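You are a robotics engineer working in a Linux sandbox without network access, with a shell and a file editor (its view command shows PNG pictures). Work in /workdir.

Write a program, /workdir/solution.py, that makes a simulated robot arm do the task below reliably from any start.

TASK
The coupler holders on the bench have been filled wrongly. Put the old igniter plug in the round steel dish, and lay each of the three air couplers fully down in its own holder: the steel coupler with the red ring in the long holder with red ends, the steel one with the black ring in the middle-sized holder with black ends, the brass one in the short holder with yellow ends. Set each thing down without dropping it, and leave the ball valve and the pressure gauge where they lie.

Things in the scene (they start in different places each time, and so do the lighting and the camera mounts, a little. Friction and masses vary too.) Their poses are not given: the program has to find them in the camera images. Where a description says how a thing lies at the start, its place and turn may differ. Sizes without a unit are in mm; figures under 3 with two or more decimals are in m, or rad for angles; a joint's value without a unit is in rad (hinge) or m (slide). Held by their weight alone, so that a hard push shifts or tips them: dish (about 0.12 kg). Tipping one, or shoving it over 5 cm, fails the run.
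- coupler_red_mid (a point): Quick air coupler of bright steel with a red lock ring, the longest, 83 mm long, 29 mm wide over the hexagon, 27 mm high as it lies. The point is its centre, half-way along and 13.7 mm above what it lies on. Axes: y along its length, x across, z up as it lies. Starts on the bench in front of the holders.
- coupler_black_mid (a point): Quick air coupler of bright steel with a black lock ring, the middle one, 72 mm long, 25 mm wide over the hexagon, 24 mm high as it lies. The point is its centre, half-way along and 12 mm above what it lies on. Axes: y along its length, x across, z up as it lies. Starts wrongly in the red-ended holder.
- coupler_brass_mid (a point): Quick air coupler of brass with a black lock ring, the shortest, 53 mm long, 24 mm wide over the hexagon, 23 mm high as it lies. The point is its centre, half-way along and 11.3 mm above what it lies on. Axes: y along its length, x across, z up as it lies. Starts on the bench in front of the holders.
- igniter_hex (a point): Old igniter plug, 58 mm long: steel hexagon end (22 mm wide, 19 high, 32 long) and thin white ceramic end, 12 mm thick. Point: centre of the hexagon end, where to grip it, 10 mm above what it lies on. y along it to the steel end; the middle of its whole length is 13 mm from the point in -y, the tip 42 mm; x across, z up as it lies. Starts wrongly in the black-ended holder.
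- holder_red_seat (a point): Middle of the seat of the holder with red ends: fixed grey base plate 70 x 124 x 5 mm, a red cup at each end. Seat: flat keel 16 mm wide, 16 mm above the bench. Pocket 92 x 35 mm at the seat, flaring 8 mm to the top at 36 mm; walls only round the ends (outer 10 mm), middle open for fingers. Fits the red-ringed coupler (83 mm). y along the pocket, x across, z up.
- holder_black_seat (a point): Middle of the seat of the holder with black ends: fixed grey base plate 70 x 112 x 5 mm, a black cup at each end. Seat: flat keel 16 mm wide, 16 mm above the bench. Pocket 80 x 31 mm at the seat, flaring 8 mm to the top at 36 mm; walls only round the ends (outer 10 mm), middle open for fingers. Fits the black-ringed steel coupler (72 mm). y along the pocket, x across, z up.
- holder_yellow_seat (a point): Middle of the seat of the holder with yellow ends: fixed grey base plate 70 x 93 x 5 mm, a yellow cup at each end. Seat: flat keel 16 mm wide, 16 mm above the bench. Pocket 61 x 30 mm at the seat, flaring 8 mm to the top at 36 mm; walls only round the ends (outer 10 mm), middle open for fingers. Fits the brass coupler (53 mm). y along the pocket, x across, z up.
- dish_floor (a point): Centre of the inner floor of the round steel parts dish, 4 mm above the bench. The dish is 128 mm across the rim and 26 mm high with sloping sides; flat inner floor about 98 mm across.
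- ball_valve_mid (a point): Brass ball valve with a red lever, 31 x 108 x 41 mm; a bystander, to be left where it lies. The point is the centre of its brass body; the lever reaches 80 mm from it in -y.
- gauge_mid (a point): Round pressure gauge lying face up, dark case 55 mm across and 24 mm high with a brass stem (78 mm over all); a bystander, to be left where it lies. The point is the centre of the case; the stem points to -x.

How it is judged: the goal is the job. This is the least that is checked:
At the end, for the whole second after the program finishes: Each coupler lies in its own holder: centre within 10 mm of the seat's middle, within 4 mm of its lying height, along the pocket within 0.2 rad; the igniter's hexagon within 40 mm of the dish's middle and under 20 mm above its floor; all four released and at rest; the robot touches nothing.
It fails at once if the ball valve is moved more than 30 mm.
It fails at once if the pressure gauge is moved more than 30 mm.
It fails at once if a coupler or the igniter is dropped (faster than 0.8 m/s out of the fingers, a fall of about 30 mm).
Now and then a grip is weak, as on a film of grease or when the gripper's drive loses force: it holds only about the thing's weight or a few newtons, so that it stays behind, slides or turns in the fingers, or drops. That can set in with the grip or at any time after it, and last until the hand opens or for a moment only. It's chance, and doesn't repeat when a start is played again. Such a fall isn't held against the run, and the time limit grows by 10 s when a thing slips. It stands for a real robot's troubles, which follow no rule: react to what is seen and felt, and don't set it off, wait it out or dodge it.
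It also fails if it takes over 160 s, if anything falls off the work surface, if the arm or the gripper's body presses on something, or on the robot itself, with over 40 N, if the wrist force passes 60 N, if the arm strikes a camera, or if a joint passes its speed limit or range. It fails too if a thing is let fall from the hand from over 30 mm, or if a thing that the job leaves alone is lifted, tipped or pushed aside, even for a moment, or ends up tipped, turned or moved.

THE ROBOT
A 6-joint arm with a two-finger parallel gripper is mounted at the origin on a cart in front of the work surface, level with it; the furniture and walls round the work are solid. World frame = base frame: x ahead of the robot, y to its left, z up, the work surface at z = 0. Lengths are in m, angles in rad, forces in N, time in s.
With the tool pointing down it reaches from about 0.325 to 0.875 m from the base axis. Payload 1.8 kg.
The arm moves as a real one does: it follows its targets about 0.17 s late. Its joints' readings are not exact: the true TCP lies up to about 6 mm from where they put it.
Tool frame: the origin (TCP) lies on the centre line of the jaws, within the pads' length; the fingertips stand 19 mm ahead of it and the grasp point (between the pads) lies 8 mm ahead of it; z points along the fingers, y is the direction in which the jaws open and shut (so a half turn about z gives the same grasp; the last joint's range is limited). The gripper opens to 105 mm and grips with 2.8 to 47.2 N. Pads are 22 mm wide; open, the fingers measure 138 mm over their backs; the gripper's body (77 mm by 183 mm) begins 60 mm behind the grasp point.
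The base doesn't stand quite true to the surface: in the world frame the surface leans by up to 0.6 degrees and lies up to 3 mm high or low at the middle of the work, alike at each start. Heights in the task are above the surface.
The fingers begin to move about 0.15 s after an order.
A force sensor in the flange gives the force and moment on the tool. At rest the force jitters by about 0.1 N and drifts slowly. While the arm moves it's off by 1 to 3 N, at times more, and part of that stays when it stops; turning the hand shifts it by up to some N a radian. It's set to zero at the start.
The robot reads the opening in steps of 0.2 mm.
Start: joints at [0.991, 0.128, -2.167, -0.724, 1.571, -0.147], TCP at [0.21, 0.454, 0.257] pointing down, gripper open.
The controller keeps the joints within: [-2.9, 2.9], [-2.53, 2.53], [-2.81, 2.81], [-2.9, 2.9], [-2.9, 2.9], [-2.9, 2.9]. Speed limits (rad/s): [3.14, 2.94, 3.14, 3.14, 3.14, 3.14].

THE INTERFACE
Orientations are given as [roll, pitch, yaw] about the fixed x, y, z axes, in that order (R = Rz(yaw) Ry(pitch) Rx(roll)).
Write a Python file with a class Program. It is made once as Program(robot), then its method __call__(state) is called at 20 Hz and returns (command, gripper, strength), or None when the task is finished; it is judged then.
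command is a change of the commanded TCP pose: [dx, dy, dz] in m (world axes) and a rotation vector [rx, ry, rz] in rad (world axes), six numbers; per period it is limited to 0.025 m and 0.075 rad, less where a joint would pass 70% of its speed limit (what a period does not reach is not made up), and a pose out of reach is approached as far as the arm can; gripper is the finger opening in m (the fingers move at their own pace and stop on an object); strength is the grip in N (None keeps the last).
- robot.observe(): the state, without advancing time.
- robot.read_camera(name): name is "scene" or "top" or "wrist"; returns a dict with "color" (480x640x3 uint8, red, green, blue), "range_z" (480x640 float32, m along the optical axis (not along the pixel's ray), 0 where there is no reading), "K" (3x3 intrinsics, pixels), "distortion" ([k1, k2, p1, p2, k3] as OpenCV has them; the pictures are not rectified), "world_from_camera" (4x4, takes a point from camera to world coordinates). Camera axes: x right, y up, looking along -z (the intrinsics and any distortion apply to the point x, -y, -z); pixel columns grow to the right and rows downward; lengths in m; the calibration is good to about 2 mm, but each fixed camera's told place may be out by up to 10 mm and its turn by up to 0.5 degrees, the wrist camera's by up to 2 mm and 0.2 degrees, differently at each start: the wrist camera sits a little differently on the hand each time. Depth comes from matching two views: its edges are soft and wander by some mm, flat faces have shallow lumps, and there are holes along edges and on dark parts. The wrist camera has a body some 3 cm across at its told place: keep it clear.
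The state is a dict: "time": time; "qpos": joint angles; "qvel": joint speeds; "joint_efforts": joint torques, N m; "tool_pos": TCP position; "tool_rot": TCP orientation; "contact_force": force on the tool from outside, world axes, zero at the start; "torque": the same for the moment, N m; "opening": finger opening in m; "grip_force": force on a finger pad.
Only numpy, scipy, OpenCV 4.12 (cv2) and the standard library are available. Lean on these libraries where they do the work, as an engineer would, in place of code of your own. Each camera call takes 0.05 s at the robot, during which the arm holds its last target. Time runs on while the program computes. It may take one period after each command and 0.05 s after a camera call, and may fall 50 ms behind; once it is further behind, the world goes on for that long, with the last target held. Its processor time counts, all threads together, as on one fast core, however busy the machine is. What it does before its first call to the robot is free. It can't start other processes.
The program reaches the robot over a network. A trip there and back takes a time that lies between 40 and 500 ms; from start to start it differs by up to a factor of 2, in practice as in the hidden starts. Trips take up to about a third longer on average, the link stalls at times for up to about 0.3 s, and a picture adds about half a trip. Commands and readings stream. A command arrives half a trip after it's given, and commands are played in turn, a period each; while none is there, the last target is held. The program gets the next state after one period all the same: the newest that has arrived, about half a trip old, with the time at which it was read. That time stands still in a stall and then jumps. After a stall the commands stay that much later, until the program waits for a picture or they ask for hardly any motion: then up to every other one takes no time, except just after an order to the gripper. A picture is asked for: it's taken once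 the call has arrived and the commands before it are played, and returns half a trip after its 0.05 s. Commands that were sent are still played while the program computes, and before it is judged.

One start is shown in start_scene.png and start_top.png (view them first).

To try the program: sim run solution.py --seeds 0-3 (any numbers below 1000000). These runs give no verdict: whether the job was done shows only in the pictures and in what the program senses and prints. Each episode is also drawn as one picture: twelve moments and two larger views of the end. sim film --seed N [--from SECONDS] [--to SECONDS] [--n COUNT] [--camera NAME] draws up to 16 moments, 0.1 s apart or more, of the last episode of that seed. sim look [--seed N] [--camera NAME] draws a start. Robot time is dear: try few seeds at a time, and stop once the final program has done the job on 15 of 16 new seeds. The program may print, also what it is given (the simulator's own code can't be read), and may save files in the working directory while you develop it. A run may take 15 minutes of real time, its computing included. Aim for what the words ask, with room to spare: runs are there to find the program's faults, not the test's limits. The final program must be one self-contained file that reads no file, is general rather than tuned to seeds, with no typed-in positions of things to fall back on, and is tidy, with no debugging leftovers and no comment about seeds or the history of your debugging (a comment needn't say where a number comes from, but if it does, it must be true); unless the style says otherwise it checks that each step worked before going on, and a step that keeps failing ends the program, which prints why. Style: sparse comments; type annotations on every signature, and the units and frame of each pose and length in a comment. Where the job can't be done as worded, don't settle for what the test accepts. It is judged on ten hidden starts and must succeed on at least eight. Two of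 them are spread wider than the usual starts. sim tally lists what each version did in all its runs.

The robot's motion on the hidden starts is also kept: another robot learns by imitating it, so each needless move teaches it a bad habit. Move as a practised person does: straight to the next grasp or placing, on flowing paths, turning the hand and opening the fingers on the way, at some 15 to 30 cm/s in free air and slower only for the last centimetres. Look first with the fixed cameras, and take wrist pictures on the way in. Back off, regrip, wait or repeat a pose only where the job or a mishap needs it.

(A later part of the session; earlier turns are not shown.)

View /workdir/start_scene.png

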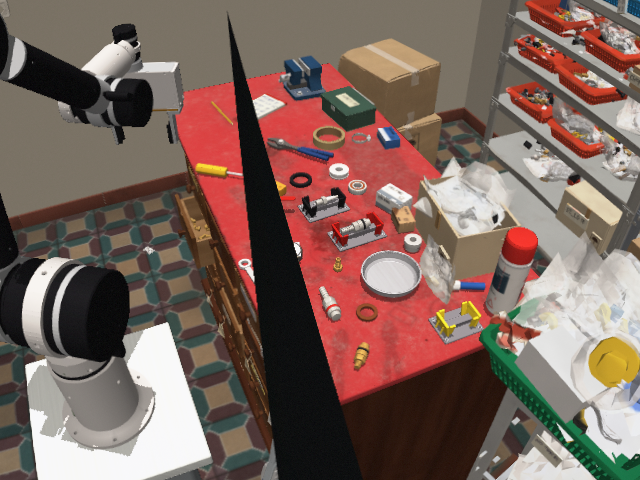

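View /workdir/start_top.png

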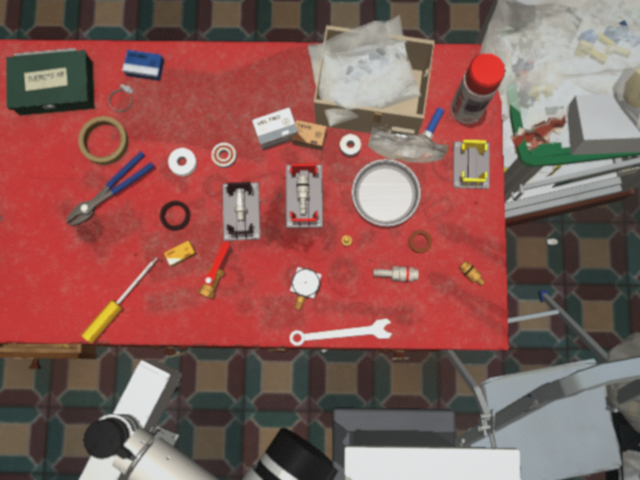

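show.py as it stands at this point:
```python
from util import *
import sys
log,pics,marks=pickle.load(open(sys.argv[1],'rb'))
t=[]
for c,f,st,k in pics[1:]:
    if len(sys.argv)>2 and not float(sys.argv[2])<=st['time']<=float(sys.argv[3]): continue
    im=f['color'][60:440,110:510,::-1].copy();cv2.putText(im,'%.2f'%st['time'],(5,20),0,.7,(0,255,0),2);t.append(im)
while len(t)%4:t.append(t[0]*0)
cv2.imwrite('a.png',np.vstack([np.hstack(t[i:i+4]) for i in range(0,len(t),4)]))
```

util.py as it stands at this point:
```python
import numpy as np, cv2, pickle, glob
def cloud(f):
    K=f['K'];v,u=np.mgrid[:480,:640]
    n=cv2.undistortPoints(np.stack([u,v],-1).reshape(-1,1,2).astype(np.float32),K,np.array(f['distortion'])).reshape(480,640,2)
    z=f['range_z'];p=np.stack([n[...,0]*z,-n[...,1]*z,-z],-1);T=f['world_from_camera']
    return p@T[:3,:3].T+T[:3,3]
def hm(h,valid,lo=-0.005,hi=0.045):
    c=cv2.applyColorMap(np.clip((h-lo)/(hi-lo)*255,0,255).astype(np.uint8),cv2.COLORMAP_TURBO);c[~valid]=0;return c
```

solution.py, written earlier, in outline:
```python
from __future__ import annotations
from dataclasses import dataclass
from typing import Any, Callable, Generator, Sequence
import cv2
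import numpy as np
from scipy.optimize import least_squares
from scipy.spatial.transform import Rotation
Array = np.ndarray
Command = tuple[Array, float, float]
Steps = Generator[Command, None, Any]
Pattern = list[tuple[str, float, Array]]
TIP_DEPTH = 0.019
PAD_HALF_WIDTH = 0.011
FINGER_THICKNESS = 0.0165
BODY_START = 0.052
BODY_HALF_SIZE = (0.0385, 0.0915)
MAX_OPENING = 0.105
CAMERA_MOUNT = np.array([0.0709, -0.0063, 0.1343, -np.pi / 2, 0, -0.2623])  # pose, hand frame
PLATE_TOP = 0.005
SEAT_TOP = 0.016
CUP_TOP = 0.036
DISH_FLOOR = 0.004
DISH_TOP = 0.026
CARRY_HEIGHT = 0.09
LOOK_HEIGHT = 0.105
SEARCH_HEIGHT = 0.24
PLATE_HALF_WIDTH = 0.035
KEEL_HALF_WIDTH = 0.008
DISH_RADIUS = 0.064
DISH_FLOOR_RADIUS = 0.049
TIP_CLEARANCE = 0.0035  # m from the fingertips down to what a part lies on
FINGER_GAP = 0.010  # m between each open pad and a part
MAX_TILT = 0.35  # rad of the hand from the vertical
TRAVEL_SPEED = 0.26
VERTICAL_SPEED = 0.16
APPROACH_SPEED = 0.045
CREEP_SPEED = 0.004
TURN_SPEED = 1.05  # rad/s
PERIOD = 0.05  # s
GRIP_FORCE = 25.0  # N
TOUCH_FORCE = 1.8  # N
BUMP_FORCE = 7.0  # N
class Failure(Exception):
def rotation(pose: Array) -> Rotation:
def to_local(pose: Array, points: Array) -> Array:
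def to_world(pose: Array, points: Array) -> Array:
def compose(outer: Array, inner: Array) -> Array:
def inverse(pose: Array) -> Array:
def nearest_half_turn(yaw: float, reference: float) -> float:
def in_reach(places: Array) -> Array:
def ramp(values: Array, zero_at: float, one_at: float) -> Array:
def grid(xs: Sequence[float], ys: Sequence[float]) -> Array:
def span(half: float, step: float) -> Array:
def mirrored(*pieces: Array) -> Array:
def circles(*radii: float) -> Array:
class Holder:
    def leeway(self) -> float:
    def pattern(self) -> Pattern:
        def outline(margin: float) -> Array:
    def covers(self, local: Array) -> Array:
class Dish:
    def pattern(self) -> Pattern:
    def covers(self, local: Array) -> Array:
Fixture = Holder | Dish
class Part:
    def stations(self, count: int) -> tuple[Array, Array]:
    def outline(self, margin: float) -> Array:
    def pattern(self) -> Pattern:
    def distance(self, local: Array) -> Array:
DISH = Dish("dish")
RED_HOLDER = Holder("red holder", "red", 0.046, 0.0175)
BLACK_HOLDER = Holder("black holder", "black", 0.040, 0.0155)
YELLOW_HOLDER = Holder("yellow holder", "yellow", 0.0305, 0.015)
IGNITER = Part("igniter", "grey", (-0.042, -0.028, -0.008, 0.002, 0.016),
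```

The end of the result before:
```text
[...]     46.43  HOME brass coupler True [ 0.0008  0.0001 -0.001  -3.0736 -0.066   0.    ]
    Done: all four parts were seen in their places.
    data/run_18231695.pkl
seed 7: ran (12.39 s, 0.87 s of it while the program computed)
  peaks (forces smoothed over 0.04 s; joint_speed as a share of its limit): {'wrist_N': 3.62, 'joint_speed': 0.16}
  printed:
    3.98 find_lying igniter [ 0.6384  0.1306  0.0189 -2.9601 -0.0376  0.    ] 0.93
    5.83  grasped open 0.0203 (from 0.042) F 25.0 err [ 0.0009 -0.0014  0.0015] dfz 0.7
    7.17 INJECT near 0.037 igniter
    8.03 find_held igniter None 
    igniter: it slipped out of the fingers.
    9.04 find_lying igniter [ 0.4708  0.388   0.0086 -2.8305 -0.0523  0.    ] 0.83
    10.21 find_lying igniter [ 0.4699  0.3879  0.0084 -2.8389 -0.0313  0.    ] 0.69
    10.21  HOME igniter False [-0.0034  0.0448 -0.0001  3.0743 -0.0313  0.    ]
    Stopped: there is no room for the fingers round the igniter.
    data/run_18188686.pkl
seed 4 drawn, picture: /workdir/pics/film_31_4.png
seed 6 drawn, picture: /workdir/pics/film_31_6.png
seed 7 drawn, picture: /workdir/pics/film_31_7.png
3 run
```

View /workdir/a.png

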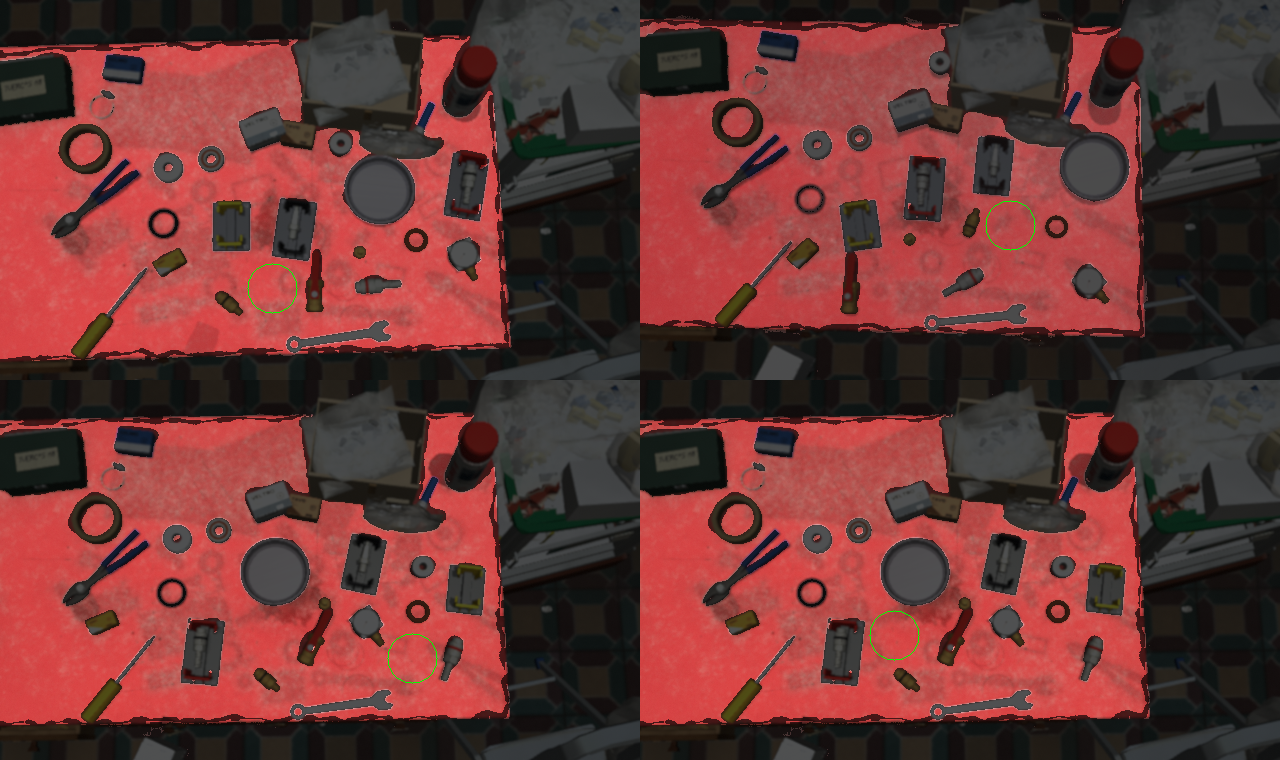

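```bash
cd /workdir; sim film --seed 4 --from 23.5 --to 24.7 --n 12 --camera wrist; cp $(ls -t pics/* | head -1) a.png; python3 show.py data/run_18188686.pkl 7 12 ; cp a.png b.png; cp $(ls -t pics/* | head -1) a.png
```

View /workdir/a.png

View /workdir/pics/film_31_4.png

View /workdir/b.png

```text
picture: /workdir/pics/part_1_4.png
```

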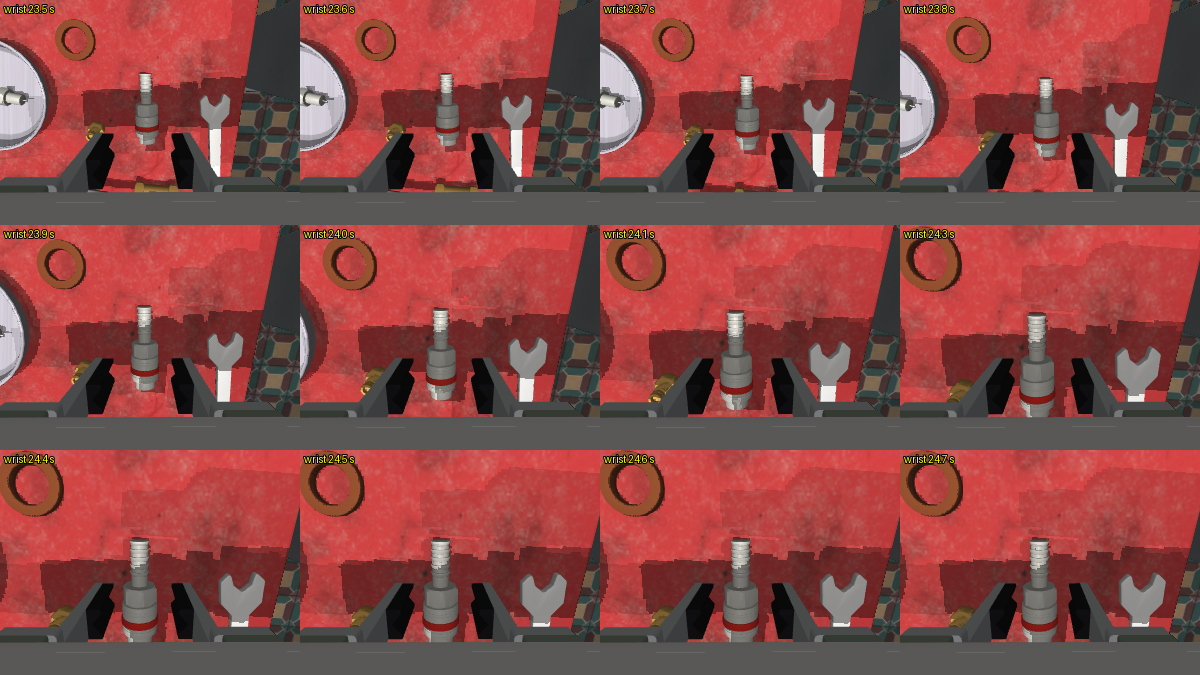

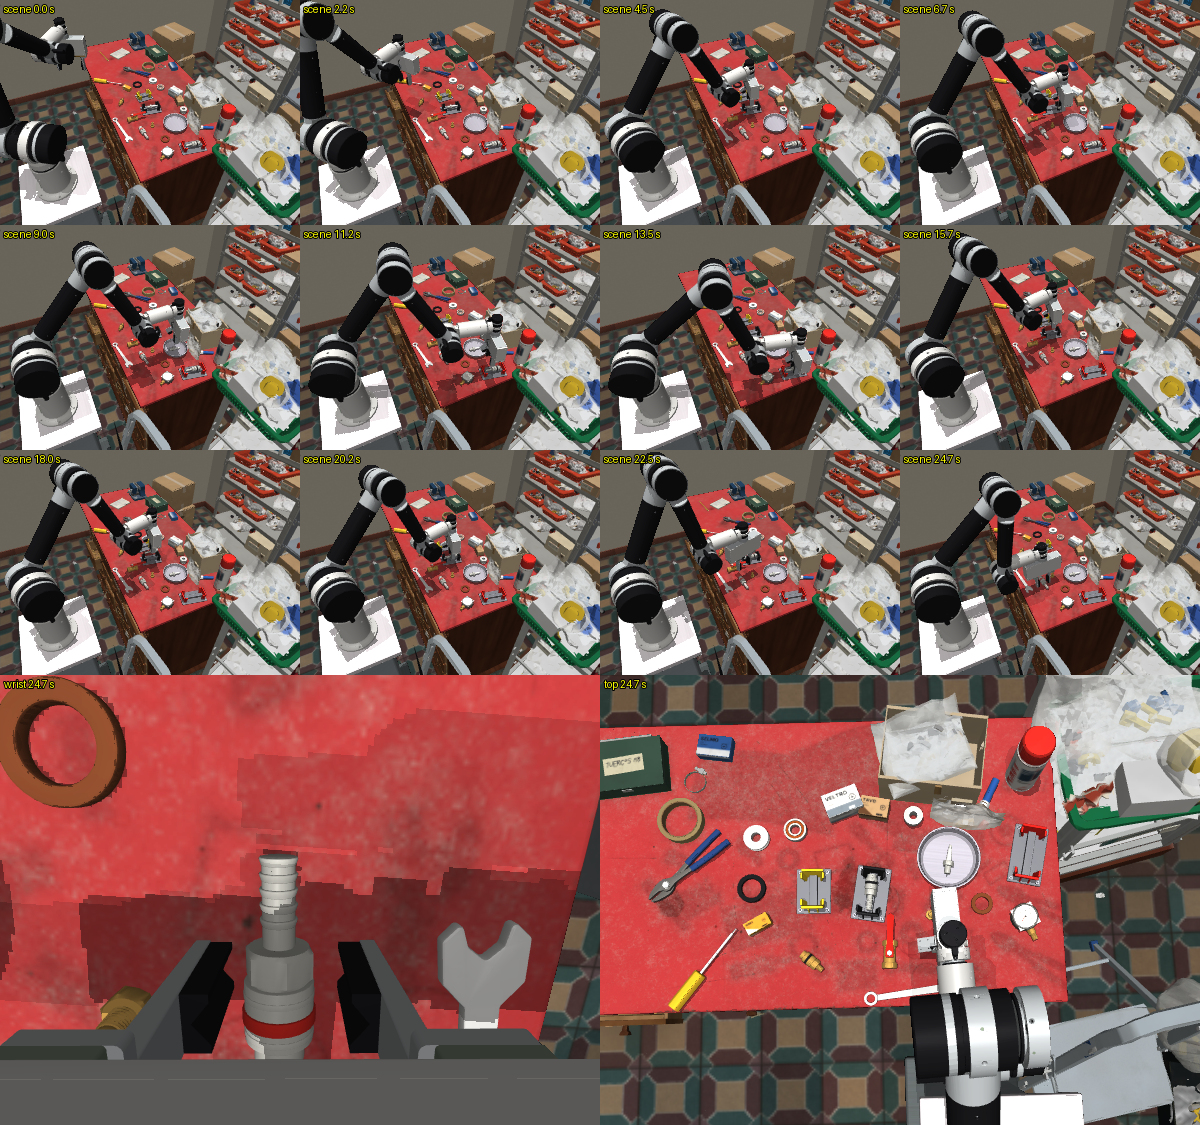

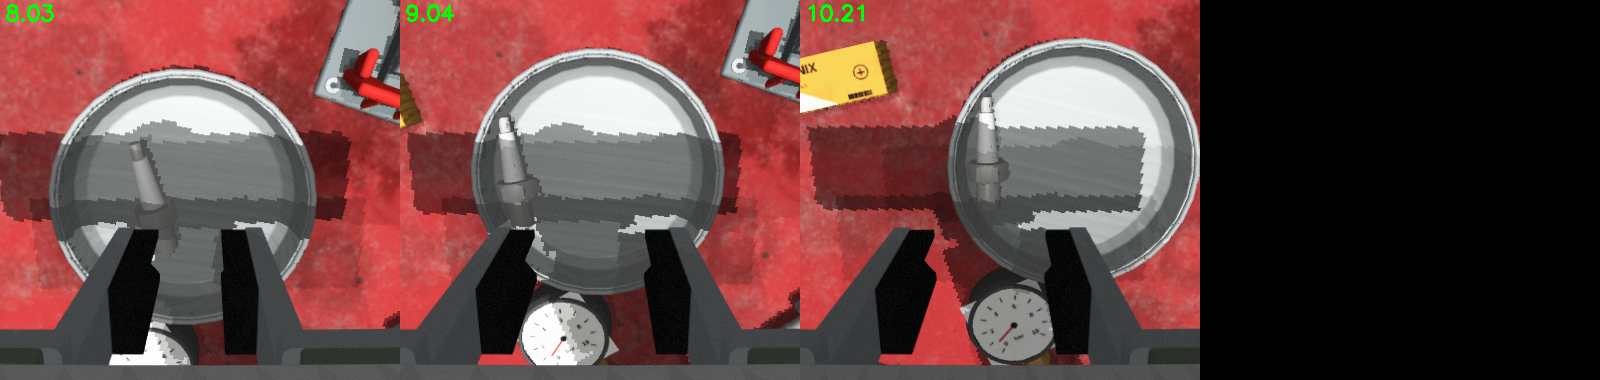

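```bash
cd /workdir; cat > t4.py <<'E'
from util import *
from solution import *
np.set_printoptions(precision=2,suppress=True,linewidth=200)
for fn in sorted(glob.glob('data/run_*')):
    log,pics,_=pickle.load(open(fn,'rb'));L=Lens(pics[1][1]);out=[];B=[]
    for c,f,st,k in pics[1:5]:
        v=WristView(f,L,st['opening']);Q=to_local(v.hand,v.points.reshape(-1,3)).reshape(480,640,3)
        near=(v.valid&(v.depth<.1))[:,290:320];row=np.argmax(near.mean(1)>.5)
        g=f['color'][:,290:320].astype(float).mean(1);e=row-12+np.argmax(abs(np.diff(g[row-12:row+10],axis=0)).sum(1))+.5
        x=np.median(Q[445:475,200:440,0]);ray=rotation(CAMERA_MOUNT).apply((L.rays[int(e),305]+L.rays[int(e)+1,305])/2*[1,-1,-1]);z=CAMERA_MOUNT[2]+ray[2]*(x-CAMERA_MOUNT[0])/ray[0]
        m=v.valid&(abs(Q[...,2]-.01)<.012)&(abs(abs(Q[...,1])-st['opening']/2-.01)<.003)&(Q[...,0]>.005)
        out.append([row,e,x*1000,z*1000,np.median(Q[m][:,0])*1000]);B.append((v.eye[2]*1000,1000*v.bench(pics[4][3]['dish'])))
    print(fn[9:17],*np.array(out[:2]),'bench',*np.array(B[1:3]), 1000*(v.bench(v.hand)+.011*(v.hand[0]-.55)-.003*(v.hand[1]-.2)).round(4))
E
python3 t4.py; python3 -c "
from util import *
t=[]
for fn in ['17942287','17807691','17811473']:
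  f=pickle.load(open(f'data/run_{fn}.pkl','rb'))[1][1][1];t.append(cv2.resize(np.hstack([f['color'][270:,100:520,::-1],hm(f['range_z'],f['range_z']>0,.05,.25)[270:,100:520]]),None,fx=2,fy=2))
cv2.imwrite('a.png',np.vstack(t))"
```

View /workdir/a.png

```text
17183752 [433.   431.5   21.82  73.41  10.69] [432.   430.5   21.84  73.18  10.69] bench [225.08  -4.78] [155.56  -5.08] -4.8999999999999995
17198376 [430.   428.5   21.93  72.81  10.61] [430.   428.5   21.94  72.81  10.61] bench [222.99  -6.66] [154.15  -6.66] -5.8999999999999995
17807691 [423.   422.5   23.83  73.74  12.99] [423.   422.5   23.86  73.78  12.7 ] bench [218.69  -5.9 ] [155.14  -5.91] -5.7
17809921 [427.   425.5   22.7   73.04  11.53] [428.   425.5   22.69  73.02  11.55] bench [218.25  -7.86] [153.39  -7.6 ] -6.3
17811473 [431.   429.5   21.12  72.04  10.05] [431.   429.5   21.09  72.     9.8 ] bench [220.03  -8.59] [151.23  -8.5 ] -7.0
17824841 [434.   432.5   21.84  73.67  10.62] [433.   432.5   21.81  73.63  10.74] bench [217.82  -5.84] [152.58  -6.02] -4.8999999999999995
17942287 [416.   414.5   22.75  70.27  11.65] [417.   414.5   22.79  70.31  11.61] bench [217.02 -10.45] [229.68 -10.5 ] -9.2
17992294 [430.   429.5   22.66  73.96  11.49] [430.   429.5   22.66  73.96  11.51] bench [217.87  -6.43] [232.08  -6.41] -5.2
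17995187 [413.   412.5   23.81  71.15  12.57] [413.   412.5   23.81  71.15  12.76] bench [218.79  -9.17] [229.37  -9.27] -9.799999999999999
18188686 [425.   424.5   22.81  72.93  11.85] [426.   419.5   22.79  71.63  11.03] bench [219.66  -5.31] [235.12  -5.33] -6.6
18231695 [430.   429.5   22.68  73.98  11.47] [431.   429.5   22.67  73.98  11.58] bench [217.9   -6.43] [232.92  -6.45] -5.2
```

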